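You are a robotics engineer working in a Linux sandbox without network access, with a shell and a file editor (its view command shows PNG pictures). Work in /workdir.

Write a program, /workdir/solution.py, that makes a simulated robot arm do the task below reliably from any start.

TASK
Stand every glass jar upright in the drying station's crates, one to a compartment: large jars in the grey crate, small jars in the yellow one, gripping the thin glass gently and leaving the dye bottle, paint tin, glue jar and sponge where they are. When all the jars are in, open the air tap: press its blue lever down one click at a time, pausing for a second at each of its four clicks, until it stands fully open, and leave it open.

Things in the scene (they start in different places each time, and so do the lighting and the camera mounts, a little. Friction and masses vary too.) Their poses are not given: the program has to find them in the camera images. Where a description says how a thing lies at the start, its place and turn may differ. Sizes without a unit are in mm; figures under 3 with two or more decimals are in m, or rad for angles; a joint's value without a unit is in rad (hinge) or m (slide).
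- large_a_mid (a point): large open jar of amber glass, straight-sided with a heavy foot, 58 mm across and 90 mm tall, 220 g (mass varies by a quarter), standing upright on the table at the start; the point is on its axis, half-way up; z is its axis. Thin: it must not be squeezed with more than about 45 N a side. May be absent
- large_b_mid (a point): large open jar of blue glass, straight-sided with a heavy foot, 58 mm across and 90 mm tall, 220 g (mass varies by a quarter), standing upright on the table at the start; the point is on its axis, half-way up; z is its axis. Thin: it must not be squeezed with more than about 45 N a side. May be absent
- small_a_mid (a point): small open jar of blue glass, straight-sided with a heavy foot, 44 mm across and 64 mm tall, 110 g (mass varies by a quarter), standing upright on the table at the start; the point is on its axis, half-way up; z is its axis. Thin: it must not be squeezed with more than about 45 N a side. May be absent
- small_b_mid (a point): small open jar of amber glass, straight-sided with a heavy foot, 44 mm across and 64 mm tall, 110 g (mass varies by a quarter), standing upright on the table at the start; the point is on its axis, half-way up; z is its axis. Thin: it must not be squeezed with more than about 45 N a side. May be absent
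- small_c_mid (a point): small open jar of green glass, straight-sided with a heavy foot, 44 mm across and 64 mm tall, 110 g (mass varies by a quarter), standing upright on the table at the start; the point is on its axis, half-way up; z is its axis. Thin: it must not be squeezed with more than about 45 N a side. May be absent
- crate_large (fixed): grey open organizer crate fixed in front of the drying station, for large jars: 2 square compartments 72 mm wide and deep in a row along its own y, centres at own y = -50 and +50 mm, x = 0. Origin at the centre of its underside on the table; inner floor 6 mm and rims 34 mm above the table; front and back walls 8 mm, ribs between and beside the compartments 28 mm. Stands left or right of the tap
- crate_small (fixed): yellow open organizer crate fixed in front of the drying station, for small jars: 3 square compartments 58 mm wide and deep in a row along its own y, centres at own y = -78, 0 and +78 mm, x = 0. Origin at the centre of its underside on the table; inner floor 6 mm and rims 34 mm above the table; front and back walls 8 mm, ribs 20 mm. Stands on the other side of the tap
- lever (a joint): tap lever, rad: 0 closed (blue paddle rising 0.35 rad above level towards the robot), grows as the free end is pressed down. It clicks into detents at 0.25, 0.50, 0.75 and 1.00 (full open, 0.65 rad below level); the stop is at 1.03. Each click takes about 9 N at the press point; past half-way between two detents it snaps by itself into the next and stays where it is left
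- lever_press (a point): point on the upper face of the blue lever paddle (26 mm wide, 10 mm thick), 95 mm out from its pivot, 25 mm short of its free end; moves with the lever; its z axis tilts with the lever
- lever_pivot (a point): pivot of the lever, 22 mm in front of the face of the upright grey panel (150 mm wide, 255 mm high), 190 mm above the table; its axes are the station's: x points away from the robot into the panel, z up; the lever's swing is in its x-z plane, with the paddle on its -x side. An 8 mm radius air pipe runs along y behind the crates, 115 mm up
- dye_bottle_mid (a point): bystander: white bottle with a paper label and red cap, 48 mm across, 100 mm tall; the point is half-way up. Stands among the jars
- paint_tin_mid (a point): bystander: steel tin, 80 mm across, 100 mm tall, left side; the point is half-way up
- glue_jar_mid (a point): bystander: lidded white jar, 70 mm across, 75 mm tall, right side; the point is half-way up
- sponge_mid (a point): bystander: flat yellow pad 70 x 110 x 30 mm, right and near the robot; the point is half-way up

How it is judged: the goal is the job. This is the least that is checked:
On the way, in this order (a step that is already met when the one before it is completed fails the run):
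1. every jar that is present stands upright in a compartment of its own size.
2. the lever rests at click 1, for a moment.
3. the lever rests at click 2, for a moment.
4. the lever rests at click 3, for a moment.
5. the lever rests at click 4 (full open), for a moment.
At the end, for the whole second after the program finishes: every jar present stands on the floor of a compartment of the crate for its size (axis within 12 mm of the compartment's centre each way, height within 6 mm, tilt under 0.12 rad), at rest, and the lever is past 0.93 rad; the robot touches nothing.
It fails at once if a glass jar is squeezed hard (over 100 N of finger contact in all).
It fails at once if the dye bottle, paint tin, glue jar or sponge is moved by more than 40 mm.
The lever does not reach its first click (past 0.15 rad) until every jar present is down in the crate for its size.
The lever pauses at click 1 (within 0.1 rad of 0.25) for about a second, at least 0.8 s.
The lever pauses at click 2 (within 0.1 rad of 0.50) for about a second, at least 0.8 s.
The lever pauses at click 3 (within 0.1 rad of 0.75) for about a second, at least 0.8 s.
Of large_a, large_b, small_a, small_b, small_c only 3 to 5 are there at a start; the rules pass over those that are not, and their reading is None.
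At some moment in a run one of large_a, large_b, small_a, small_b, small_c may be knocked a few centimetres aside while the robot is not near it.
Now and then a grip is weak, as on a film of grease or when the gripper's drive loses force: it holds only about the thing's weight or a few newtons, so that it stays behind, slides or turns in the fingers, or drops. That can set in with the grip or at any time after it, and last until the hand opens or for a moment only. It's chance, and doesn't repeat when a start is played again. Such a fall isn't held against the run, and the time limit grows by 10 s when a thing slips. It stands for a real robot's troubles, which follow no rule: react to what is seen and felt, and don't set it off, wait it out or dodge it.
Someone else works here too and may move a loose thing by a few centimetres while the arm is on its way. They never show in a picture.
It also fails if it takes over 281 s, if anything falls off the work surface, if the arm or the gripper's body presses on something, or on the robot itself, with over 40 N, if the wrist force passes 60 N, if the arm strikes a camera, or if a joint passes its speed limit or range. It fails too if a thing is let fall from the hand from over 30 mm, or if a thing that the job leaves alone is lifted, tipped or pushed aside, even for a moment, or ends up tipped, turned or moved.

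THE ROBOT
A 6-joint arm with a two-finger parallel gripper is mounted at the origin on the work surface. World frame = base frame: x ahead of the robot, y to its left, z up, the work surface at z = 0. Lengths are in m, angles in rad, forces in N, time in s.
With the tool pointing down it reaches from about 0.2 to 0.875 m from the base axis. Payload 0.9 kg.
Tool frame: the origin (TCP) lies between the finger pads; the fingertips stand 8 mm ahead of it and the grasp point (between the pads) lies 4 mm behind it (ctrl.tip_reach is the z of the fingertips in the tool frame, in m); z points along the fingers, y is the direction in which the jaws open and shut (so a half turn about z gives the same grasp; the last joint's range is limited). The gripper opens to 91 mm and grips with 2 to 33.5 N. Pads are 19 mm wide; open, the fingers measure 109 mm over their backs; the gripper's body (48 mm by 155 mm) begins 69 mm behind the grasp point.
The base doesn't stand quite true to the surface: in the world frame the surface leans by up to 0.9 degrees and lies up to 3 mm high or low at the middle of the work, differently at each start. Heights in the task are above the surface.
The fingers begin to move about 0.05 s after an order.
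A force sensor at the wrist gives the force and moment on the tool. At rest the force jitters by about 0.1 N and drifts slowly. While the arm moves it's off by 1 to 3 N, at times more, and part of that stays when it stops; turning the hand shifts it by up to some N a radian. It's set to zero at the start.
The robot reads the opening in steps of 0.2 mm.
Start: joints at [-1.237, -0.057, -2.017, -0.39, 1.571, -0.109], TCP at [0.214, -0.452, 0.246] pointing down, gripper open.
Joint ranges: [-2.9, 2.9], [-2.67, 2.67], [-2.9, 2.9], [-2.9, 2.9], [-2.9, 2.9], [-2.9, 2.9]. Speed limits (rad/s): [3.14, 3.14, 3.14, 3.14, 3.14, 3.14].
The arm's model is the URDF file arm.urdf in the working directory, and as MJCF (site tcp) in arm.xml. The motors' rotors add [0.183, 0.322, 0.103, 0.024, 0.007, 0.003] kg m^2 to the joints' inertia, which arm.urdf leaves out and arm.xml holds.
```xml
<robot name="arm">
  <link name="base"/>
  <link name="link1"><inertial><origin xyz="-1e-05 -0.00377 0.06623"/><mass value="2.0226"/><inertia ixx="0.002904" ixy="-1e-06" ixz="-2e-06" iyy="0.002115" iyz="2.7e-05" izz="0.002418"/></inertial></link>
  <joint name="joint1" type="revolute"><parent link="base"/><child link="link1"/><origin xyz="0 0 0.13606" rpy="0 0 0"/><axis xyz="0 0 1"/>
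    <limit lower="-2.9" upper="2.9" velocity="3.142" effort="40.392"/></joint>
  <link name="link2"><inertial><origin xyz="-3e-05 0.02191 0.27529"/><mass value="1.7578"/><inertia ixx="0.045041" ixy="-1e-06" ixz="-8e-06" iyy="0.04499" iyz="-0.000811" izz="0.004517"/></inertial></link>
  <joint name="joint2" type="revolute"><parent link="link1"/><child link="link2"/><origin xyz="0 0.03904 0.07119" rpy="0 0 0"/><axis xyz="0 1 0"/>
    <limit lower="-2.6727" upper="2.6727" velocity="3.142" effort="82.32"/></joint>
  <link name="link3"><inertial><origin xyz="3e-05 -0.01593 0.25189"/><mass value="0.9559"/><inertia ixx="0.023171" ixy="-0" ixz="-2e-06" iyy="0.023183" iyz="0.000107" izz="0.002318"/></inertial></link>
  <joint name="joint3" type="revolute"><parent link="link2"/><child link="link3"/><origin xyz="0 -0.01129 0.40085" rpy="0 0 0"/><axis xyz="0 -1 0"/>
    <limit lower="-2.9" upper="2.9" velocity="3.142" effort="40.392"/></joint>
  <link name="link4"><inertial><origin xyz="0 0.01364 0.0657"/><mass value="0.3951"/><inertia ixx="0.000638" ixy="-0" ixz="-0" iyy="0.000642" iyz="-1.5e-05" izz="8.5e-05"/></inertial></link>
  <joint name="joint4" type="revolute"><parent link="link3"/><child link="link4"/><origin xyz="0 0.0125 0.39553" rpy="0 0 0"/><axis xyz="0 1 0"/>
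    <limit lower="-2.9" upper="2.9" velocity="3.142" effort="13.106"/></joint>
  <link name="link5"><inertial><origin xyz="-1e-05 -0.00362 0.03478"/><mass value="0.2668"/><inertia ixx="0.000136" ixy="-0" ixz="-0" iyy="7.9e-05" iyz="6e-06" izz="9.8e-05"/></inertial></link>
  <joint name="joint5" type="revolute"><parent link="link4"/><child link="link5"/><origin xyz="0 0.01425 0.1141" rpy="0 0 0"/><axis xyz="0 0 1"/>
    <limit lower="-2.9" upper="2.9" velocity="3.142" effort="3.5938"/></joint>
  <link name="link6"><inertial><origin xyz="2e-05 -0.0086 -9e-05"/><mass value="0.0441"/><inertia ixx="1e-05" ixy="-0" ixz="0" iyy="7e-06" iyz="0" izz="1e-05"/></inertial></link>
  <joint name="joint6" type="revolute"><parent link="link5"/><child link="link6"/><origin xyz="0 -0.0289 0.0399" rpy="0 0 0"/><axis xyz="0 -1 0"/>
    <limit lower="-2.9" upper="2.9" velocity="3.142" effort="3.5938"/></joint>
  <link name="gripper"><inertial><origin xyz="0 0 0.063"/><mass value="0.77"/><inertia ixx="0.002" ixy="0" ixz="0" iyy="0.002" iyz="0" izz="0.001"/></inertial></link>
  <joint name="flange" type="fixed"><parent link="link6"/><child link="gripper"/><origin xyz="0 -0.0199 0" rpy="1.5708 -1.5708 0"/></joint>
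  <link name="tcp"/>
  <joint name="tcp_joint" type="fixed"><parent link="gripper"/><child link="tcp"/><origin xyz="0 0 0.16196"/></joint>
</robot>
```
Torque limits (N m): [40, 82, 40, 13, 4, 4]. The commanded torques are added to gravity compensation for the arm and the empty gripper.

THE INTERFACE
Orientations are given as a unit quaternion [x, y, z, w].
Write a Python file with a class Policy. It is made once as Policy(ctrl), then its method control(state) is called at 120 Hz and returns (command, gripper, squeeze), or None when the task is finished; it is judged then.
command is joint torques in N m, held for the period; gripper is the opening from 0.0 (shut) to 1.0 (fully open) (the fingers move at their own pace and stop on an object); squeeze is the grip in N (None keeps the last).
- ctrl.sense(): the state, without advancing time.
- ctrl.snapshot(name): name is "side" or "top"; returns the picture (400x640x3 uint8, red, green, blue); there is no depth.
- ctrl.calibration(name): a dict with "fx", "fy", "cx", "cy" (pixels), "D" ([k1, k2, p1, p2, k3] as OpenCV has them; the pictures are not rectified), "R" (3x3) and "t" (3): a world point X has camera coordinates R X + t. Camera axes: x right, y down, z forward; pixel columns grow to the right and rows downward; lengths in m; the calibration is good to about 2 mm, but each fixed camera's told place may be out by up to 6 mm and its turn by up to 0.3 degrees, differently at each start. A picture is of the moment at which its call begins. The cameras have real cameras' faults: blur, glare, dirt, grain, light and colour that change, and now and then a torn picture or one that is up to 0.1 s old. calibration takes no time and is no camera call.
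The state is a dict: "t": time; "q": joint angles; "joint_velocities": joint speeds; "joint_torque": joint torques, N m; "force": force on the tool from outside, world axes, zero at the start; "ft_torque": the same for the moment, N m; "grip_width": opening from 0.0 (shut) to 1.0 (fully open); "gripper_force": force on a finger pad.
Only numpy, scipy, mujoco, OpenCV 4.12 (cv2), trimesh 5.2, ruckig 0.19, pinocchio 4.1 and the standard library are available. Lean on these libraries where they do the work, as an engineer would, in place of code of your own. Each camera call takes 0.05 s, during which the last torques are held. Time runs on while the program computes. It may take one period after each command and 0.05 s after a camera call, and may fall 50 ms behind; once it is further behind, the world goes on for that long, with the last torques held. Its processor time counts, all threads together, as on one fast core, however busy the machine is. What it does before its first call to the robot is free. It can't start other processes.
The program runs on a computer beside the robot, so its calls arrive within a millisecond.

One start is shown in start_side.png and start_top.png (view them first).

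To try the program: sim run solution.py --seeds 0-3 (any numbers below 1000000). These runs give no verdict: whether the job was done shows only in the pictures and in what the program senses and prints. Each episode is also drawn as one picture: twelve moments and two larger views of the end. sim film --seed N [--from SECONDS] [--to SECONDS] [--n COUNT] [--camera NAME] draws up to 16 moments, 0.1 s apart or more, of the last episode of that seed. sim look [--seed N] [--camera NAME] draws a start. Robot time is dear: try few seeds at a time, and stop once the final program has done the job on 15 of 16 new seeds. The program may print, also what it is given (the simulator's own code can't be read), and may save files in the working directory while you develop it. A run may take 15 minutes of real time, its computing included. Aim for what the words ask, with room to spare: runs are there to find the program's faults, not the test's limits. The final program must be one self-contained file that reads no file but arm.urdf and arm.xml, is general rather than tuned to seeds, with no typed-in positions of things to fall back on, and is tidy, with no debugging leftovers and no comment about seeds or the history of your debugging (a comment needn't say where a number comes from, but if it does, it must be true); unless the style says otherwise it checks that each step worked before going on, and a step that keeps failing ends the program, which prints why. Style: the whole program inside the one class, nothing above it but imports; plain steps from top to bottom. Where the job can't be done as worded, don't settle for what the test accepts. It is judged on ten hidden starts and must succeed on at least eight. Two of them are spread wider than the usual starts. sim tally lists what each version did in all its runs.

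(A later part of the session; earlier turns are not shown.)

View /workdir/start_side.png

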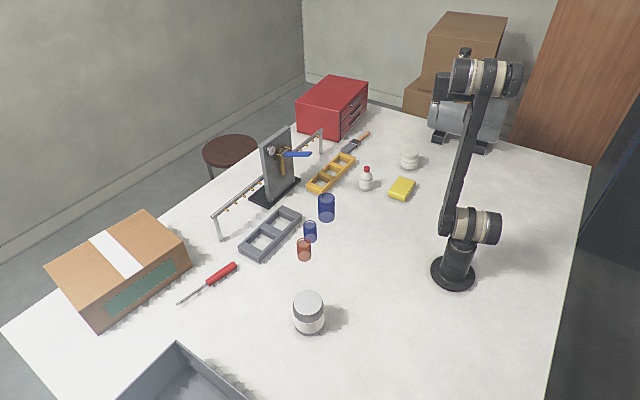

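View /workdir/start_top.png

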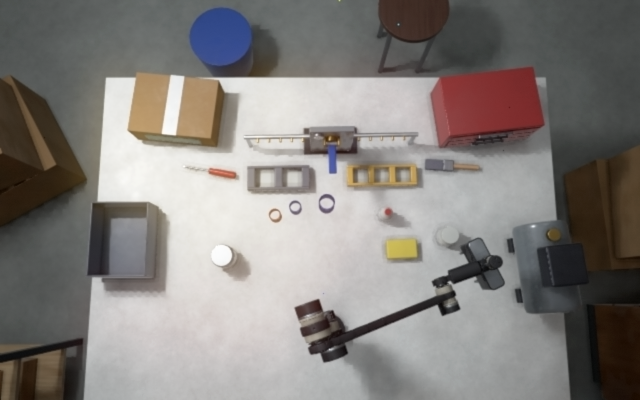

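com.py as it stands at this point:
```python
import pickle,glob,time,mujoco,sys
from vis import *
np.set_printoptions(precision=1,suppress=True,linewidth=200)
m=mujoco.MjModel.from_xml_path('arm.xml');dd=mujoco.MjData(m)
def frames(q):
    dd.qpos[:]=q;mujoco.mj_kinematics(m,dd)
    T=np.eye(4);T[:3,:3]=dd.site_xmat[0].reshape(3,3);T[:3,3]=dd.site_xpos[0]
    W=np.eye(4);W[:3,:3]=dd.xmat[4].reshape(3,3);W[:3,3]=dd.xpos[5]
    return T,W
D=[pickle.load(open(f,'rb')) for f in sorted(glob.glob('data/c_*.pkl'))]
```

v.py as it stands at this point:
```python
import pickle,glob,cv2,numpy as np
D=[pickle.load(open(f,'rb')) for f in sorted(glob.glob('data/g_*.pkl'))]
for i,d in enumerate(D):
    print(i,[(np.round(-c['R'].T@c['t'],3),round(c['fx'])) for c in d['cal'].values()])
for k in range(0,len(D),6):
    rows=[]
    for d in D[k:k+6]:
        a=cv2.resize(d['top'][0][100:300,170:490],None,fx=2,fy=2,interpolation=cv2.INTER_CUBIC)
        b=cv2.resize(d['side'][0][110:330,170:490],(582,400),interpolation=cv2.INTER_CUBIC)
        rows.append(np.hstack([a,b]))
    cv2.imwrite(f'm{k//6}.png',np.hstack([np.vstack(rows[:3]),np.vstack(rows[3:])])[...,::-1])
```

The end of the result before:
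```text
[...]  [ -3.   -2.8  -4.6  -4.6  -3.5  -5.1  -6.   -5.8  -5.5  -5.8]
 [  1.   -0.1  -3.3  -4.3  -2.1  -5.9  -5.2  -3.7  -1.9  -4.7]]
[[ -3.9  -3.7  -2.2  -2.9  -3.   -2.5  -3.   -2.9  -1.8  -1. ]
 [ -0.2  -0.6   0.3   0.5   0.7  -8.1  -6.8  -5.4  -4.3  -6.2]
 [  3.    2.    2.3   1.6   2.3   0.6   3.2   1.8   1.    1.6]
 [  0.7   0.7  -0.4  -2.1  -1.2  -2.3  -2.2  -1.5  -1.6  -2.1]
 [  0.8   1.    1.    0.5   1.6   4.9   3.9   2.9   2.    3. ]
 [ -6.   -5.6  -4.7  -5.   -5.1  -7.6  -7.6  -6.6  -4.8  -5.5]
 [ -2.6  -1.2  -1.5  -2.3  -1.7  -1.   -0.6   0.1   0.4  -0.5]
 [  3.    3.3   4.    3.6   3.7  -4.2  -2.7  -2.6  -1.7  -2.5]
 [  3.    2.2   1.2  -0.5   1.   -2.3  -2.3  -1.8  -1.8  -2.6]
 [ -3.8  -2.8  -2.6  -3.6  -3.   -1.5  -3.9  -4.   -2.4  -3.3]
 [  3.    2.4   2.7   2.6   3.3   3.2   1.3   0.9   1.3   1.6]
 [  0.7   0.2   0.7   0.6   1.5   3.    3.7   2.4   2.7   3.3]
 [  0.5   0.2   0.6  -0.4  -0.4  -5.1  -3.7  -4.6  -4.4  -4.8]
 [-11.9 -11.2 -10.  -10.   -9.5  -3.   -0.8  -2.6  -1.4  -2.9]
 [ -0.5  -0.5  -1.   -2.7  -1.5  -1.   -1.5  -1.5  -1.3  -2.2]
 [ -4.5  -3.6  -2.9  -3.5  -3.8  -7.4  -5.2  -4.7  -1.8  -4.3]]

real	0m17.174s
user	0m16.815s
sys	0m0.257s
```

```bash
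cd /workdir; cat > t3.py <<'E'
from com import *
views=[]
def model(v,S,b,mask):
    hx,hy,rr,z1,ins,z0,tap,bev=b
    m=mask(np.r_[v.prism(S,hx-tap,hy-tap,rr,[z0]),v.prism(S,hx,hy,rr,[z1+bev]),v.prism(S,hx-ins,hy-ins,rr-ins,[z1])])
    return [m,mask(v.prism(S,hx-ins,hy-ins,rr-ins,[z1])),mask.backdrop*(1-m[...,None])]
base=np.array([.024,.0775,.014,-.158,.003,-.074,0,.001])
for i,d in enumerate(D):
    v=V(d['cal'])
    for n in v.CAMERAS: v.develop(n,d['pics'][0][n])
    for r in d['pics'][1:]:
        T,W=frames(r['st']['q']); T[:3,3]=(r['fk'][0]+r['fk2'][0])/2
        for n in v.CAMERAS: v.develop(n,r[n],False)
        ign=[v.prism(T,.022,.022,.022,[-.162,-.24]),v.prism(W,.024,.024,.024,[-.12,.04])]
        for cam in v.CAMERAS:
            ax=d['cal'][cam]['R'][:2]; ext=v.prism(T,.024,.0775,0,[-.073,-.162])
            def L(x,mask):
                S=T.copy();S[:3,3]+=x[:2]@ax; return model(v,S,base,mask)
            x,q=v.fit([cam],L,np.mgrid[-3:4,-3:4].reshape(2,-1).T*.005,ext,ign,pad=9)
            im,mask=v.window(cam,ext,9); w=mask(ext,8)
            for p in ign: w=w*(1-mask(p,1.5))
            views.append((i*2+(cam=='side'),v,T,ax,im,mask,w.reshape(-1,1),x))
ed=lambda im:(im-cv2.GaussianBlur(im,(0,0),2)).reshape(-1,im.shape[2])
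def res(vw,b,s):
    k,v,T,ax,im,mask,w,_=vw; S=T.copy();S[:3,3]+=s@ax
    Y=ed(im)*w; Y/=np.sqrt((Y**2).mean()); A=(ed(np.dstack(model(v,S,b,mask)))*w).astype(float)
    return (Y-A@np.linalg.solve(A.T@A+1e-3*np.eye(5),A.T@Y)).ravel()
sh=np.array([np.mean([vw[-1] for vw in views if vw[0]==k],0) for k in range(32)]); b=base.copy()
for it in range(8):
    H=np.eye(72)*1e3;g=np.zeros(72)
    for vw in views:
        k=vw[0]; r=res(vw,b,sh[k]); J=np.array([res(vw,b+e[:8],sh[k]+e[8:])-r for e in np.eye(10)*1e-4])/1e-4
        idx=np.r_[:8,8+2*k,9+2*k]; w=1/(1+r*r); H[np.ix_(idx,idx)]+=(J*w)@J.T; g[idx]+=(J*w)@r
    du=-np.linalg.solve(H,g)*1.3; b+=du[:8]; sh+=du[8:].reshape(-1,2); print(b*1000,sh.reshape(16,4).mean(0)*1000)
o=[]
for vw in views:
    s=least_squares(lambda s:res(vw,b,s*1e-3),sh[vw[0]]*1e3+100-100,diff_step=.02,loss='cauchy').x; o.append(s-sh[vw[0]]*1e3)
o=np.array(o).reshape(16,5,4);print(o.mean(0),o.std(0))
E
export OMP_NUM_THREADS=1 OPENBLAS_NUM_THREADS=1; time python t3.py
```

```text
[  24.    77.5   14.3 -159.3    3.4  -73.9    1.6    0.3] [-1.5  0.  -0.6  0.1]
[  23.8   77.2   13.8 -160.2    3.2  -74.     2.2   -0.7] [-1.5  0.2 -0.6  0.9]
[  23.8   77.    13.6 -160.5    3.1  -74.3    2.3   -0.8] [-1.5  0.2 -0.6  1.3]
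[  23.7   77.    13.6 -160.6    3.1  -74.4    2.4   -0.9] [-1.5  0.2 -0.7  1.4]
[  23.7   77.    13.5 -160.6    3.1  -74.5    2.4   -0.9] [-1.5  0.2 -0.7  1.4]
[  23.7   77.    13.5 -160.7    3.1  -74.5    2.4   -0.9] [-1.5  0.2 -0.7  1.4]
[  23.7   77.    13.5 -160.7    3.1  -74.6    2.4   -0.9] [-1.5  0.2 -0.7  1.4]
[  23.7   77.    13.5 -160.7    3.1  -74.6    2.4   -0.9] [-1.5  0.2 -0.7  1.4]
[[-0.2 -0.5 -0.7 -0.3]
 [ 0.1 -0.1 -0.1  0.4]
 [-0.1  0.1  0.   0. ]
 [-0.2  0.5  0.1  0.3]
 [ 0.2  0.  -0.   0.1]] [[0.9 0.9 1.1 1.5]
 [0.3 0.5 0.7 0.9]
 [0.3 0.3 0.2 0.4]
 [0.7 0.7 0.4 1. ]
 [0.4 0.4 0.4 0.5]]

real	0m19.842s
user	0m19.537s
sys	0m0.276s
```

```bash
cd /workdir; python - <<'E'
s=open('vis.py').read()
a=s.index("def sheet")
s=s[:a]+'''    KINDS=(("large","amber"),("large","blue"),("small","blue"),("small","amber"),("small","green"))
    def sight_hand(self,cam,T,W):
        across=self.cal[cam]['R'][:2]
        def layers(x,mask):
            S=T.copy();S[:3,3]+=x@across
            body=mask(np.r_[self.prism(S,.0213,.0746,.0135,[-.0745]),self.prism(S,.0237,.077,.0135,[-.161])])
            return [body,mask(self.prism(S,.0206,.074,.0105,[-.161])),mask.backdrop*(1-body[...,None])]
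        ign=[self.prism(T,.022,.022,.022,[-.162,-.24]),self.prism(W,.024,.024,.024,[-.12,.04])]
        x,q=self.fit([cam],layers,np.mgrid[-3:4,-3:4].reshape(2,-1).T*.005,self.prism(T,.024,.0775,0,[-.073,-.162]),ign,pad=9)
        c=T[:3,3]-.13*T[:3,2]
        return cam,c,self.project(cam,c+x@across),q[cam][0]
    def adjust(self,hand,marks):
        prior=np.r_[np.tile(np.repeat([.0035,.0025],3),2),.008,.008,.002]
        def residual(u):
            self.set_calibration(u[:15]*prior); inv=np.linalg.inv(self.table)
            r=[self.project(cam,inv[:3,:3]@p+inv[:3,3])-uv for cam,p,uv,_ in hand]
            for (p,seen),d in zip(marks,u[15:].reshape(-1,2)):
                r+=[self.project(cam,p+np.r_[d*.003,0])-uv for cam,uv in seen.items()]
            r=np.concatenate(r)/.25
            self.r=r*.25
            return np.r_[r*(1+r*r/4)**-.375,u[:15]]
        u=least_squares(lambda u:residual(u),np.zeros(15+2*len(marks)),max_nfev=30).x; residual(u); return u[:15]*prior
    def jar_layers(self,size,T,mask,wall=.003):
        r,h=self.SIZES[size]; ri=r-wall
        whole=mask(self.prism(T,r,r,r,[0,h])); top=mask(self.prism(T,ri,ri,ri,[h])); foot=mask(self.prism(T,ri,ri,ri,[0]))
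        hole=np.minimum(top,foot)
        return [whole-hole,top-foot,top+foot-2*hole]
    def jar_points(self,size,xy):
        r,h=self.SIZES[size]; return self.prism(self.frame(*xy),r,r,r,[0,h])
    def blank(self,cam,im,ignore):
        im=im.copy()
        for p in ignore:
            h=cv2.convexHull(self.project(cam,p).round().astype(np.int32))
            cv2.fillConvexPoly(im,h,0); cv2.polylines(im,[h],True,0,2)
        return im
    def jar_candidates(self,size,colour,ignore):
        r,h=self.SIZES[size]; rho=np.hypot(*self.kernel_grid(r+.02))
        e=self.plan_view('top',self.blank('top',self.likeness(self.image['top'],colour),ignore),h/2)
        k=np.exp(-((rho-r+.002)/.005)**2); k=k/k.sum()-(rho<r+.018)/(rho<r+.018).sum()
        s=cv2.filter2D(e,-1,k)/(cv2.dilate(e,np.ones((19,19)))+.05)
        out=[]
        for _ in range(4):
            xy=self.peak(s); out.append((xy,s.max())); cv2.circle(s,np.array(np.unravel_index(s.argmax(),s.shape))[::-1],10,0,-1)
        return out
    def circle_score(self,cam,r,z):
        g=self.plan_view(cam,self.image[cam].mean(2),z)
        g=cv2.Sobel(g,-1,0,1)+1j*cv2.Sobel(g,-1,1,0)
        g=g*g/(abs(g)**2+(3*np.median(abs(g))+.02)**2)
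        gx,gy=self.kernel_grid(r+.01); k=np.exp(-((np.hypot(gx,gy)-r)/.003)**2); k=k/k.sum()*np.exp(2j*np.arctan2(gy,gx))
        return cv2.filter2D(g.real.astype(np.float32),-1,k.real)+cv2.filter2D(g.imag.astype(np.float32),-1,k.imag)
'''+s[a:]
open('vis.py','w').write(s)
E
cat > t4.py <<'E'
from com import *
np.set_printoptions(precision=2)
S=[]
for i,d in enumerate(D):
    v=V(d['cal']); t=time.time()
    for n in v.CAMERAS: v.develop(n,d['pics'][0][n])
    hand=[]
    for r in d['pics'][1:]:
        T,W=frames(r['st']['q']); T[:3,3]=(r['fk'][0]+r['fk2'][0])/2
        for n in v.CAMERAS: v.develop(n,r[n],False); hand.append(v.sight_hand(n,T,W))
    x=v.adjust(hand,[]); S.append((d['cal'],d['pics'][0],hand,x)); print(i,abs(v.r).max().round(2),time.time()-t)
for f in sorted(glob.glob('data/g_*.pkl')):
    d=pickle.load(open(f,'rb')); S.append((d['cal'],d,None,np.zeros(15)))
pickle.dump(S,open('data/S.pkl','wb'))
E
cat > t5.py <<'E'
from com import *
np.set_printoptions(precision=2)
S=pickle.load(open('data/S.pkl','rb')); ims=[]
for i,(cal,pic,hand,x) in enumerate(S):
    v=V(cal); v.set_calibration(x); t=time.time()
    for n in v.CAMERAS: v.develop(n,pic[n])
    line=[]
    for size,col in v.KINDS:
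        for xy,s in v.jar_candidates(size,col,[]):
            if s<.04: continue
            L=lambda x,m:v.jar_layers(size,v.frame(*x),m)
            p,q=v.fit(['top'],L,xy,v.jar_points(size,xy),pad=4)
            if q['top'][0]<.35: continue
            p2,q2=v.fit(['side'],L,p+np.mgrid[-2:3,-2:3].reshape(2,-1).T*.006,v.jar_points(size,p),pad=5)
            c=v.chroma(q['top'][1][0]);c2=v.chroma(q2['side'][1][0])
            print(i,size,col,p,'s %.2f top %.2f side %.2f'%(s,q['top'][0],q2['side'][0]),'hue %.0f %.0f  sat %.2f %.2f dark %.2f'%(np.angle(c,1),np.angle(c2,1),abs(c),abs(c2),q['top'][1][0].mean()),((p2-p)*1000).round())
E
export OMP_NUM_THREADS=1 OPENBLAS_NUM_THREADS=1; python t4.py; time python t5.py > o5.txt; wc o5.txt; head -190 o5.txt
```

```text
0 0.19 0.5004899501800537
1 0.65 0.49210119247436523
2 0.62 0.49737977981567383
3 0.22 0.4594690799713135
4 0.24 0.44118165969848633
5 0.26 0.4732189178466797
6 0.24 0.4831101894378662
7 0.31 0.4866774082183838
8 0.24 0.48680734634399414
9 0.41 0.49013566970825195
10 0.15 0.44211578369140625
11 0.65 0.48906850814819336
12 0.32 0.4936683177947998
13 0.36 0.5149686336517334
14 0.14 0.4844226837158203
15 0.62 0.4954524040222168
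  190  4159 19146 o5.txt
0 large amber [0.4  0.43] s 0.10 top 0.43 side 0.22 hue 149 -122  sat 0.01 0.04 dark 0.22 [ 2. -6.]
0 large blue [ 0.43 -0.03] s 0.28 top 0.87 side 0.90 hue -107 -92  sat 0.12 0.27 dark -0.57 [-1.  1.]
0 small blue [0.42 0.16] s 0.25 top 0.89 side 0.81 hue -110 -87  sat 0.11 0.25 dark -0.64 [-1.  0.]
0 small amber [0.4  0.43] s 0.14 top 0.86 side 0.80 hue 1 38  sat 0.02 0.22 dark -0.45 [-1.  0.]
1 large amber [ 0.46 -0.01] s 0.27 top 0.83 side 0.88 hue 55 38  sat 0.10 0.25 dark -0.59 [ 1. -1.]
1 large amber [0.39 0.28] s 0.10 top 0.52 side 0.21 hue -122 -121  sat 0.05 0.04 dark 0.32 [  3. -10.]
1 large blue [0.31 0.41] s 0.24 top 0.41 side 0.08 hue -105 92  sat 0.10 0.00 dark 0.90 [ -0. -12.]
1 large blue [ 0.44 -0.21] s 0.16 top 0.86 side 0.90 hue -47 -85  sat 0.01 0.23 dark -0.71 [-1.  2.]
1 small amber [0.39 0.28] s 0.24 top 0.87 side 0.87 hue 59 38  sat 0.10 0.24 dark -0.57 [ 2. -4.]
2 large amber [0.44 0.47] s 0.24 top 0.85 side 0.92 hue 53 36  sat 0.07 0.17 dark -0.53 [ 3. -4.]
2 large amber [0.41 0.16] s 0.09 top 0.53 side 0.16 hue -126 -127  sat 0.03 0.01 dark 0.26 [  2. -10.]
2 large blue [0.45 0.33] s 0.16 top 0.82 side 0.83 hue -84 -70  sat 0.03 0.10 dark -0.59 [ 2. -4.]
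2 small blue [ 0.34 -0.41] s 0.17 top 0.85 side 0.64 hue -96 -86  sat 0.03 0.20 dark -0.56 [-1.  3.]
2 small amber [0.4  0.16] s 0.23 top 0.87 side 0.87 hue 52 37  sat 0.07 0.23 dark -0.53 [ 1. -3.]
2 small amber [0.45 0.48] s 0.10 top 0.42 side 0.29 hue 48 33  sat 0.09 0.07 dark -0.32 [-9. -6.]
2 small green [ 0.45 -0.02] s 0.17 top 0.90 side 0.85 hue 115 155  sat 0.04 0.07 dark -0.44 [ 1. -2.]
3 large amber [ 0.41 -0.27] s 0.23 top 0.87 side 0.48 hue 36 47  sat 0.07 0.28 dark -0.53 [-0. -3.]
3 large amber [0.39 0.23] s 0.09 top 0.55 side 0.24 hue -141 -131  sat 0.03 0.02 dark 0.23 [ 1. -9.]
3 large blue [0.53 0.45] s 0.20 top 0.89 side 0.76 hue -80 -85  sat 0.06 0.21 dark -0.63 [ 0. -1.]
3 small blue [ 0.47 -0.33] s 0.18 top 0.89 side 0.52 hue -81 -86  sat 0.05 0.15 dark -0.55 [-0. -4.]
3 small amber [0.38 0.22] s 0.20 top 0.92 side 0.80 hue 35 34  sat 0.06 0.18 dark -0.56 [ 1. -2.]
3 small green [0.43 0.02] s 0.10 top 0.92 side 0.86 hue 120 147  sat 0.01 0.06 dark -0.60 [ 0. -3.]
4 large amber [ 0.38 -0.25] s 0.28 top 0.83 side 0.94 hue 59 31  sat 0.12 0.21 dark -0.58 [ 2. -7.]
4 large amber [ 0.38 -0.43] s 0.12 top 0.37 side 0.14 hue -118 12  sat 0.05 0.02 dark 0.25 [  4. -12.]
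4 large blue [0.31 0.43] s 0.13 top 0.35 side 0.13 hue -99 -84  sat 0.04 0.01 dark 0.28 [-4.  6.]
4 small amber [ 0.38 -0.42] s 0.27 top 0.85 side 0.84 hue 57 33  sat 0.11 0.21 dark -0.55 [  3. -10.]
5 large amber [ 0.46 -0.12] s 0.21 top 0.82 side 0.74 hue 46 39  sat 0.05 0.21 dark -0.54 [-1. -2.]
5 large blue [0.41 0.45] s 0.23 top 0.84 side 0.85 hue -106 -82  sat 0.07 0.19 dark -0.60 [-2.  0.]
5 small blue [ 0.52 -0.38] s 0.23 top 0.86 side 0.57 hue -104 -79  sat 0.05 0.14 dark -0.58 [ 0. -6.]
5 small amber [ 0.47 -0.13] s 0.09 top 0.36 side 0.17 hue 46 45  sat 0.04 0.09 dark 0.15 [-15.  15.]
6 large amber [0.38 0.21] s 0.26 top 0.85 side 0.91 hue 52 37  sat 0.09 0.18 dark -0.63 [ 1. -4.]
6 large amber [ 0.46 -0.12] s 0.10 top 0.51 side 0.13 hue -123 -82  sat 0.04 0.01 dark 0.30 [ 0. -8.]
6 large blue [ 0.4  -0.18] s 0.18 top 0.85 side 0.93 hue -70 -65  sat 0.02 0.17 dark -0.72 [-1. -3.]
6 small amber [ 0.46 -0.11] s 0.22 top 0.88 side 0.87 hue 56 35  sat 0.08 0.22 dark -0.63 [ 1. -5.]
6 small amber [0.38 0.2 ] s 0.09 top 0.36 side 0.12 hue 19 38  sat 0.01 0.06 dark 0.01 [-2.  5.]
6 small green [0.48 0.34] s 0.14 top 0.88 side 0.90 hue 124 116  sat 0.04 0.00 dark -0.69 [ 2. -5.]
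7 large amber [ 0.47 -0.28] s 0.12 top 0.41 side 0.10 hue -129 56  sat 0.02 0.03 dark 0.20 [ 2. -4.]
7 large blue [ 0.43 -0.02] s 0.24 top 0.83 side 0.89 hue -101 -101  sat 0.07 0.28 dark -0.52 [-0. -2.]
7 large blue [ 0.4  -0.24] s 0.11 top 0.47 side 0.14 hue 87 -92  sat 0.02 0.08 dark 0.24 [ 5. -0.]
7 small blue [ 0.39 -0.24] s 0.20 top 0.87 side 0.72 hue -96 -93  sat 0.06 0.23 dark -0.44 [-1. -1.]
7 small amber [ 0.47 -0.28] s 0.23 top 0.85 side 0.66 hue 45 45  sat 0.08 0.27 dark -0.41 [-0. -1.]
7 small green [0.39 0.43] s 0.19 top 0.86 side 0.87 hue 162 171  sat 0.04 0.11 dark -0.51 [-1. -3.]
8 large amber [ 0.49 -0.02] s 0.28 top 0.85 side 0.60 hue 62 32  sat 0.12 0.17 dark -0.57 [-3.  1.]
8 large blue [0.47 0.31] s 0.13 top 0.82 side 0.68 hue 61 -87  sat 0.02 0.17 dark -0.65 [-2. -1.]
9 large amber [0.46 0.05] s 0.20 top 0.87 side 0.91 hue 43 35  sat 0.07 0.23 dark -0.53 [-0. -1.]
9 large amber [ 0.46 -0.36] s 0.11 top 0.42 side 0.21 hue -132 30  sat 0.03 0.08 dark 0.28 [5. 4.]
9 large blue [0.33 0.37] s 0.11 top 0.41 side 0.13 hue -84 176  sat 0.03 0.01 dark 0.56 [-4.  0.]
9 small amber [ 0.46 -0.36] s 0.24 top 0.89 side 0.55 hue 48 36  sat 0.07 0.24 dark -0.66 [0. 0.]
10 large amber [ 0.49 -0.11] s 0.25 top 0.89 side 0.71 hue 56 36  sat 0.09 0.23 dark -0.58 [-0.  0.]
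10 large amber [ 0.38 -0.32] s 0.11 top 0.45 side 0.15 hue -123 55  sat 0.04 0.01 dark 0.23 [ 1. -3.]
10 large blue [0.5  0.03] s 0.21 top 0.90 side 0.90 hue -103 -90  sat 0.04 0.23 dark -0.69 [-1.  1.]
10 small blue [0.5  0.24] s 0.18 top 0.90 side 0.86 hue -109 -90  sat 0.03 0.21 dark -0.61 [-1.  0.]
10 small amber [ 0.38 -0.31] s 0.24 top 0.88 side 0.87 hue 54 36  sat 0.09 0.21 dark -0.50 [ 0. -1.]
10 small green [0.52 0.13] s 0.13 top 0.90 side 0.79 hue 125 -170  sat 0.04 0.07 dark -0.64 [-1.  0.]
11 large amber [0.37 0.3 ] s 0.10 top 0.50 side 0.17 hue -139 -139  sat 0.02 0.03 dark 0.26 [-20.  13.]
11 small blue [ 0.41 -0.14] s 0.20 top 0.90 side 0.86 hue -94 -85  sat 0.05 0.22 dark -0.56 [-1. -1.]
11 small amber [0.37 0.29] s 0.20 top 0.88 side 0.53 hue 41 36  sat 0.06 0.18 dark -0.53 [ 0. -4.]
11 small amber [0.69 0.43] s 0.13 top 0.36 side 0.22 hue 64 50  sat 0.00 0.08 dark -0.02 [ 1. -3.]
11 small green [ 0.38 -0.27] s 0.18 top 0.91 side 0.84 hue 135 159  sat 0.03 0.09 dark -0.54 [-1. -1.]
12 large amber [ 0.45 -0.2 ] s 0.21 top 0.90 side 0.91 hue 45 39  sat 0.05 0.28 dark -0.57 [ 1. -4.]
12 large amber [0.51 0.15] s 0.08 top 0.52 side 0.16 hue -139 -139  sat 0.03 0.01 dark 0.30 [ 0. -8.]
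12 large blue [ 0.49 -0.07] s 0.23 top 0.86 side 0.72 hue -101 -75  sat 0.06 0.18 dark -0.67 [ 0. -3.]
12 small blue [0.52 0.29] s 0.20 top 0.89 side 0.75 hue -96 -71  sat 0.05 0.12 dark -0.63 [-0. -2.]
12 small amber [0.51 0.15] s 0.21 top 0.90 side 0.79 hue 42 43  sat 0.05 0.28 dark -0.57 [-0. -2.]
13 large amber [ 0.44 -0.42] s 0.11 top 0.39 side 0.13 hue -120 -2  sat 0.02 0.02 dark 0.25 [-2.  4.]
13 large blue [0.43 0.15] s 0.21 top 0.85 side 0.77 hue -101 -82  sat 0.04 0.21 dark -0.66 [ 1. -1.]
13 large blue [0.32 0.42] s 0.10 top 0.39 side 0.14 hue -100 56  sat 0.01 0.00 dark 0.39 [-3.  1.]
13 small amber [ 0.44 -0.42] s 0.24 top 0.89 side 0.85 hue 50 38  sat 0.07 0.27 dark -0.58 [-2.  6.]
13 small green [0.37 0.32] s 0.15 top 0.87 side 0.67 hue 156 169  sat 0.03 0.06 dark -0.63 [ 2. -3.]
14 large amber [ 0.52 -0.13] s 0.24 top 0.75 side 0.61 hue 52 37  sat 0.07 0.19 dark -0.46 [ 1. -2.]
14 large amber [0.4  0.17] s 0.10 top 0.53 side 0.16 hue -124 169  sat 0.03 0.01 dark 0.25 [-2. -6.]
14 large blue [0.49 0.05] s 0.19 top 0.82 side 0.87 hue -90 -78  sat 0.03 0.17 dark -0.56 [-1. -1.]
14 small amber [0.4  0.17] s 0.22 top 0.88 side 0.86 hue 53 40  sat 0.06 0.16 dark -0.55 [-2.  1.]
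14 small green [ 0.35 -0.42] s 0.08 top 0.36 side 0.33 hue 178 83  sat 0.00 0.01 dark 0.04 [-5.  0.]
15 large amber [0.36 0.23] s 0.28 top 0.84 side 0.88 hue 44 41  sat 0.11 0.27 dark -0.32 [-1.  2.]
15 large blue [ 0.49 -0.32] s 0.19 top 0.83 side 0.85 hue -90 -88  sat 0.05 0.27 dark -0.54 [ 2. -5.]
15 small amber [ 0.47 -0.17] s 0.23 top 0.85 side 0.86 hue 44 35  sat 0.08 0.24 dark -0.42 [ 2. -3.]
15 small green [ 0.35 -0.3 ] s 0.08 top 0.85 side 0.81 hue 123 165  sat 0.03 0.07 dark -0.51 [ 2. -5.]
16 large amber [ 0.49 -0.14] s 0.24 top 0.88 side 0.52 hue 51 50  sat 0.07 0.37 dark -0.56 [-10.   5.]
16 large blue [0.37 0.33] s 0.16 top 0.87 side 0.76 hue -106 -83  sat 0.03 0.21 dark -0.34 [-9. -3.]
16 small blue [ 0.49 -0.22] s 0.21 top 0.90 side 0.43 hue -103 -71  sat 0.06 0.11 dark -0.57 [-11.   8.]
16 small amber [0.47 0.11] s 0.09 top 0.86 side 0.51 hue 47 46  sat 0.02 0.17 dark -0.25 [-10.   0.]
16 small green [0.44 0.02] s 0.07 top 0.90 side 0.87 hue 162 172  sat 0.01 0.09 dark -0.30 [-10.   2.]
17 large amber [ 0.45 -0.42] s 0.11 top 0.39 side 0.12 hue -125 -8  sat 0.02 0.02 dark 0.24 [-2. 11.]
17 large blue [0.44 0.15] s 0.20 top 0.83 side 0.75 hue -104 -82  sat 0.04 0.21 dark -0.65 [-1.  4.]
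17 large blue [0.33 0.42] s 0.11 top 0.39 side 0.14 hue -91 53  sat 0.01 0.00 dark 0.38 [-5.  5.]
17 small amber [ 0.45 -0.41] s 0.24 top 0.89 side 0.84 hue 49 37  sat 0.07 0.27 dark -0.58 [-2. 14.]
17 small green [0.38 0.32] s 0.16 top 0.86 side 0.67 hue 158 170  sat 0.03 0.06 dark -0.64 [-0.  2.]
18 large amber [0.54 0.  ] s 0.26 top 0.82 side 0.66 hue 45 48  sat 0.08 0.41 dark -0.50 [1. 4.]
18 small amber [ 0.56 -0.  ] s 0.11 top 0.44 side 0.12 hue 41 82  sat 0.06 0.04 dark -0.01 [-3. -5.]
18 small green [ 0.45 -0.33] s 0.16 top 0.86 side 0.84 hue 139 150  sat 0.03 0.07 dark -0.56 [0. 4.]
19 large amber [0.49 0.01] s 0.26 top 0.90 side 0.77 hue 45 45  sat 0.10 0.35 dark -0.55 [3. 4.]
19 large amber [0.46 0.13] s 0.10 top 0.51 side 0.17 hue -135 -112  sat 0.04 0.04 dark 0.20 [ 2. -3.]
19 small blue [ 0.5  -0.14] s 0.16 top 0.90 side 0.76 hue -72 -67  sat 0.04 0.21 dark -0.61 [4. 5.]
19 small amber [0.46 0.13] s 0.24 top 0.91 side 0.82 hue 46 38  sat 0.09 0.28 dark -0.47 [3. 3.]
20 large amber [0.45 0.32] s 0.23 top 0.89 side 0.81 hue 44 33  sat 0.06 0.23 dark -0.58 [  2. -14.]
20 large blue [ 0.47 -0.46] s 0.24 top 0.88 side 0.91 hue -106 -88  sat 0.11 0.27 dark -0.65 [  2. -12.]
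20 large blue [ 0.47 -0.27] s 0.12 top 0.46 side 0.14 hue 71 -109  sat 0.05 0.02 dark 0.32 [  1. -15.]
20 small blue [ 0.46 -0.27] s 0.27 top 0.89 side 0.87 hue -107 -91  sat 0.10 0.26 dark -0.64 [  2. -12.]
20 small amber [0.54 0.45] s 0.20 top 0.91 side 0.87 hue 38 36  sat 0.05 0.21 dark -0.57 [  1. -14.]
20 small green [0.52 0.  ] s 0.14 top 0.92 side 0.82 hue -163 -177  sat 0.03 0.10 dark -0.61 [  1. -13.]
21 large amber [ 0.39 -0.17] s 0.09 top 0.53 side 0.15 hue 162 -104  sat 0.01 0.01 dark 0.23 [1. 1.]
21 large blue [0.43 0.45] s 0.24 top 0.83 side 0.88 hue -106 -87  sat 0.06 0.21 dark -0.50 [ 1. -3.]
21 small amber [ 0.39 -0.16] s 0.14 top 0.90 side 0.86 hue 15 43  sat 0.02 0.26 dark -0.53 [1. 4.]
21 small green [ 0.35 -0.28] s 0.17 top 0.91 side 0.84 hue -146 154  sat 0.04 0.08 dark -0.57 [1. 6.]
22 large amber [ 0.46 -0.1 ] s 0.25 top 0.89 side 0.70 hue 48 37  sat 0.11 0.26 dark -0.62 [4. 2.]
22 large amber [0.55 0.42] s 0.11 top 0.40 side 0.13 hue -138 -0  sat 0.02 0.03 dark 0.25 [10. -2.]
22 large blue [0.45 0.32] s 0.21 top 0.89 side 0.86 hue -92 -71  sat 0.06 0.20 dark -0.67 [6. 2.]
22 small amber [0.55 0.42] s 0.22 top 0.90 side 0.66 hue 39 42  sat 0.07 0.19 dark -0.58 [8. 3.]
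23 large amber [0.46 0.06] s 0.08 top 0.53 side 0.12 hue -124 -108  sat 0.04 0.03 dark 0.32 [ 1. -2.]
23 small blue [0.47 0.17] s 0.15 top 0.80 side 0.67 hue -90 -82  sat 0.02 0.16 dark -0.48 [2. 3.]
23 small amber [0.46 0.06] s 0.22 top 0.86 side 0.75 hue 50 45  sat 0.07 0.29 dark -0.57 [2. 3.]
23 small green [ 0.43 -0.05] s 0.13 top 0.87 side 0.83 hue 114 128  sat 0.03 0.06 dark -0.64 [1. 5.]
24 large amber [0.38 0.31] s 0.27 top 0.88 side 0.65 hue 52 35  sat 0.16 0.21 dark -0.81 [-4. -6.]
24 large amber [ 0.46 -0.34] s 0.11 top 0.40 side 0.13 hue -123 17  sat 0.05 0.01 dark 0.33 [-2. -9.]
24 small blue [0.41 0.42] s 0.19 top 0.88 side 0.89 hue -86 -89  sat 0.05 0.22 dark -1.01 [-5. -5.]
24 small amber [ 0.46 -0.33] s 0.25 top 0.88 side 0.85 hue 54 38  sat 0.15 0.25 dark -0.75 [-2. -7.]
25 large amber [0.45 0.16] s 0.25 top 0.79 side 0.83 hue 43 32  sat 0.08 0.21 dark -0.34 [-14.  13.]
25 large amber [0.43 0.38] s 0.10 top 0.43 side 0.23 hue -133 -143  sat 0.03 0.03 dark 0.21 [ 16. -21.]
25 small amber [0.42 0.38] s 0.24 top 0.77 side 0.68 hue 48 36  sat 0.07 0.19 dark -0.24 [-14.   9.]
25 small green [ 0.56 -0.33] s 0.15 top 0.84 side 0.66 hue 137 171  sat 0.03 0.08 dark -0.44 [-11.  20.]
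26 large amber [0.5  0.14] s 0.10 top 0.51 side 0.09 hue -134 -114  sat 0.03 0.02 dark 0.25 [ 1. -8.]
26 large blue [0.54 0.04] s 0.21 top 0.83 side 0.49 hue -90 -86  sat 0.05 0.24 dark -0.53 [ 2. -3.]
26 small blue [0.46 0.07] s 0.18 top 0.84 side 0.68 hue -94 -88  sat 0.04 0.19 dark -0.55 [ 1. -2.]
26 small amber [0.49 0.13] s 0.23 top 0.88 side 0.69 hue 46 39  sat 0.07 0.25 dark -0.45 [ 1. -2.]
27 large amber [ 0.38 -0.32] s 0.24 top 0.70 side 0.56 hue 48 44  sat 0.05 0.24 dark -0.15 [14.  1.]
27 large blue [0.43 0.37] s 0.22 top 0.85 side 0.89 hue -104 -87  sat 0.05 0.24 dark -0.44 [13.  2.]
27 large blue [0.45 0.18] s 0.10 top 0.48 side 0.17 hue 75 81  sat 0.02 0.01 dark 0.22 [14. -5.]
27 small blue [0.44 0.18] s 0.20 top 0.83 side 0.82 hue -106 -86  sat 0.05 0.23 dark -0.39 [14.  1.]
27 small amber [ 0.33 -0.25] s 0.18 top 0.70 side 0.66 hue 50 43  sat 0.04 0.24 dark -0.10 [15.  0.]
28 large amber [0.45 0.21] s 0.23 top 0.85 side 0.92 hue 42 36  sat 0.07 0.20 dark -0.51 [-2.  4.]
28 large blue [ 0.41 -0.39] s 0.22 top 0.89 side 0.91 hue -91 -89  sat 0.07 0.24 dark -0.60 [-1. 12.]
28 small blue [ 0.49 -0.18] s 0.19 top 0.90 side 0.86 hue -90 -90  sat 0.05 0.25 dark -0.60 [-2. 10.]
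28 small amber [ 0.44 -0.01] s 0.20 top 0.90 side 0.86 hue 41 34  sat 0.05 0.21 dark -0.53 [-2.  6.]
29 large amber [ 0.54 -0.03] s 0.20 top 0.90 side 0.60 hue 45 41  sat 0.04 0.26 dark -0.59 [-12.  -2.]
29 large blue [0.51 0.46] s 0.21 top 0.88 side 0.67 hue -105 -84  sat 0.04 0.16 dark -0.54 [-11.  -5.]
29 large blue [0.38 0.31] s 0.08 top 0.50 side 0.16 hue 75 18  sat 0.02 0.01 dark 0.24 [ -7. -17.]
29 small blue [0.37 0.3 ] s 0.20 top 0.88 side 0.64 hue -109 -72  sat 0.04 0.12 dark -0.53 [-10.  -6.]
29 small green [0.48 0.04] s 0.11 top 0.92 side 0.68 hue -166 132  sat 0.02 0.08 dark -0.56 [-12.  -2.]
30 large amber [0.44 0.19] s 0.23 top 0.85 side 0.76 hue 49 36  sat 0.05 0.21 dark -0.51 [-3. -1.]
30 large amber [ 0.48 -0.07] s 0.10 top 0.49 side 0.14 hue -128 -102  sat 0.02 0.01 dark 0.27 [-6. -1.]
30 large blue [ 0.38 -0.39] s 0.19 top 0.88 side 0.83 hue -100 -84  sat 0.03 0.17 dark -0.60 [-7. 11.]
30 small blue [ 0.35 -0.26] s 0.18 top 0.89 side 0.65 hue -96 -79  sat 0.03 0.16 dark -0.55 [-5.  6.]
30 small amber [ 0.48 -0.07] s 0.21 top 0.89 side 0.85 hue 52 37  sat 0.05 0.13 dark -0.53 [-5.  3.]
30 small green [0.53 0.09] s 0.12 top 0.86 side 0.52 hue 146 160  sat 0.02 0.05 dark -0.54 [-4.  0.]
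31 large amber [ 0.49 -0.  ] s 0.23 top 0.85 side 0.70 hue 40 40  sat 0.05 0.27 dark -0.58 [ 5. -6.]
31 large amber [0.39 0.18] s 0.09 top 0.52 side 0.19 hue -134 -119  sat 0.01 0.03 dark 0.24 [  5. -12.]
31 large blue [ 0.37 -0.22] s 0.21 top 0.84 side 0.85 hue -100 -88  sat 0.05 0.21 dark -0.57 [ 6. -5.]
31 small blue [0.39 0.32] s 0.22 top 0.89 side 0.71 hue -107 -88  sat 0.06 0.17 dark -0.59 [ 4. -4.]
31 small amber [0.38 0.18] s 0.18 top 0.88 side 0.85 hue 47 40  sat 0.03 0.22 dark -0.55 [ 5. -5.]
31 small amber [ 0.5 -0. ] s 0.10 top 0.39 side 0.21 hue 40 46  sat 0.04 0.12 dark 0.09 [-8.  8.]
31 small green [0.54 0.36] s 0.19 top 0.88 side 0.79 hue 177 179  sat 0.03 0.04 dark -0.65 [ 5. -5.]
32 large amber [0.54 0.22] s 0.26 top 0.88 side 0.72 hue 49 20  sat 0.09 0.09 dark -0.54 [10.  0.]
32 large blue [0.5 0. ] s 0.17 top 0.85 side 0.86 hue -81 -85  sat 0.03 0.23 dark -0.62 [12. -2.]
32 small amber [0.55 0.22] s 0.10 top 0.40 side 0.09 hue 47 36  sat 0.11 0.02 dark -0.32 [-3.  4.]
32 small green [0.52 0.09] s 0.09 top 0.90 side 0.82 hue 114 156  sat 0.03 0.05 dark -0.59 [11. -1.]
33 large amber [ 0.39 -0.4 ] s 0.21 top 0.88 side 0.91 hue 38 35  sat 0.04 0.27 dark -0.49 [  9. -10.]
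33 large amber [0.46 0.09] s 0.10 top 0.53 side 0.12 hue -142 -129  sat 0.02 0.07 dark 0.26 [-13.  11.]
33 large blue [0.52 0.23] s 0.23 top 0.84 side 0.79 hue -101 -74  sat 0.06 0.17 dark -0.60 [ 12. -13.]
33 small blue [ 0.5  -0.14] s 0.21 top 0.89 side 0.86 hue -99 -60  sat 0.06 0.16 dark -0.58 [ 11. -12.]
33 small amber [0.46 0.08] s 0.19 top 0.89 side 0.87 hue 41 45  sat 0.04 0.25 dark -0.54 [ 11. -13.]
34 large amber [ 0.44 -0.18] s 0.22 top 0.82 side 0.65 hue 49 46  sat 0.05 0.33 dark -0.41 [10.  1.]
34 large amber [0.41 0.26] s 0.10 top 0.53 side 0.17 hue -129 -128  sat 0.01 0.04 dark 0.25 [12. -6.]
34 large blue [ 0.48 -0.26] s 0.11 top 0.42 side 0.14 hue 69 13  sat 0.03 0.05 dark 0.24 [17.  2.]
34 small blue [ 0.48 -0.26] s 0.22 top 0.85 side 0.52 hue -107 -23  sat 0.08 0.08 dark -0.50 [10.  2.]
34 small amber [0.4  0.26] s 0.18 top 0.89 side 0.62 hue 41 36  sat 0.03 0.21 dark -0.56 [6. 5.]
35 large amber [0.37 0.34] s 0.25 top 0.85 side 0.85 hue 41 37  sat 0.08 0.24 dark -0.51 [ 4. -8.]
35 large amber [ 0.47 -0.29] s 0.10 top 0.47 side 0.16 hue -141 20  sat 0.03 0.02 dark 0.25 [  1. -11.]
35 large blue [0.48 0.11] s 0.15 top 0.84 side 0.80 hue -70 -65  sat 0.04 0.18 dark -0.54 [ 4. -9.]
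35 small amber [ 0.46 -0.29] s 0.23 top 0.88 side 0.81 hue 39 38  sat 0.06 0.22 dark -0.49 [ 3. -7.]
35 small amber [0.38 0.35] s 0.09 top 0.40 side 0.32 hue 50 36  sat 0.05 0.10 dark 0.03 [ -5. -11.]
36 large amber [ 0.44 -0.2 ] s 0.27 top 0.81 side 0.70 hue 49 43  sat 0.08 0.32 dark -0.40 [-2.  4.]
36 large amber [ 0.45 -0.05] s 0.11 top 0.52 side 0.13 hue -131 72  sat 0.03 0.02 dark 0.22 [-2. -1.]
36 large blue [ 0.46 -0.33] s 0.19 top 0.81 side 0.77 hue -90 -87  sat 0.04 0.25 dark -0.51 [-2.  6.]
36 small blue [0.44 0.21] s 0.17 top 0.78 side 0.84 hue -93 -92  sat 0.04 0.21 dark -0.41 [-1.  1.]
36 small amber [ 0.44 -0.05] s 0.24 top 0.86 side 0.83 hue 47 36  sat 0.08 0.24 dark -0.42 [-2.  2.]
36 small green [0.42 0.07] s 0.11 top 0.84 side 0.86 hue 139 168  sat 0.02 0.09 dark -0.46 [-2.  3.]
37 large amber [0.45 0.2 ] s 0.24 top 0.91 side 0.83 hue 54 37  sat 0.08 0.24 dark -0.66 [-17.  -8.]
37 large amber [0.39 0.29] s 0.10 top 0.54 side 0.09 hue -126 -78  sat 0.03 0.00 dark 0.26 [-16. -18.]
37 large blue [ 0.44 -0.24] s 0.17 top 0.86 side 0.90 hue -73 -87  sat 0.03 0.24 dark -0.70 [-15.  -6.]
37 small amber [0.39 0.29] s 0.23 top 0.90 side 0.63 hue 53 32  sat 0.07 0.16 dark -0.63 [-16. -10.]
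38 large amber [0.45 0.22] s 0.22 top 0.89 side 0.78 hue 49 36  sat 0.06 0.24 dark -0.61 [-5.  2.]
38 large amber [ 0.46 -0.44] s 0.12 top 0.37 side 0.14 hue -127 20  sat 0.02 0.02 dark 0.23 [-2.  2.]
38 large blue [0.44 0.41] s 0.20 top 0.87 side 0.89 hue -98 -85  sat 0.04 0.20 dark -0.67 [-6.  2.]
38 large blue [ 0.48 -0.24] s 0.11 top 0.45 side 0.13 hue 97 46  sat 0.01 0.02 dark 0.31 [-3.  2.]
38 small blue [ 0.48 -0.23] s 0.17 top 0.88 side 0.81 hue -92 -78  sat 0.03 0.21 dark -0.65 [-3.  4.]
38 small amber [ 0.46 -0.43] s 0.24 top 0.88 side 0.87 hue 50 35  sat 0.07 0.25 dark -0.53 [-2.  5.]
38 small green [0.43 0.09] s 0.11 top 0.89 side 0.86 hue 139 125  sat 0.02 0.08 dark -0.57 [-5.  2.]
39 large amber [ 0.48 -0.01] s 0.10 top 0.54 side 0.10 hue -126 -114  sat 0.04 0.02 dark 0.26 [-3. -0.]
39 small amber [ 0.47 -0.01] s 0.26 top 0.89 side 0.77 hue 49 41  sat 0.09 0.24 dark -0.52 [-3.  4.]

real	0m14.947s
user	0m14.640s
sys	0m0.296s
```

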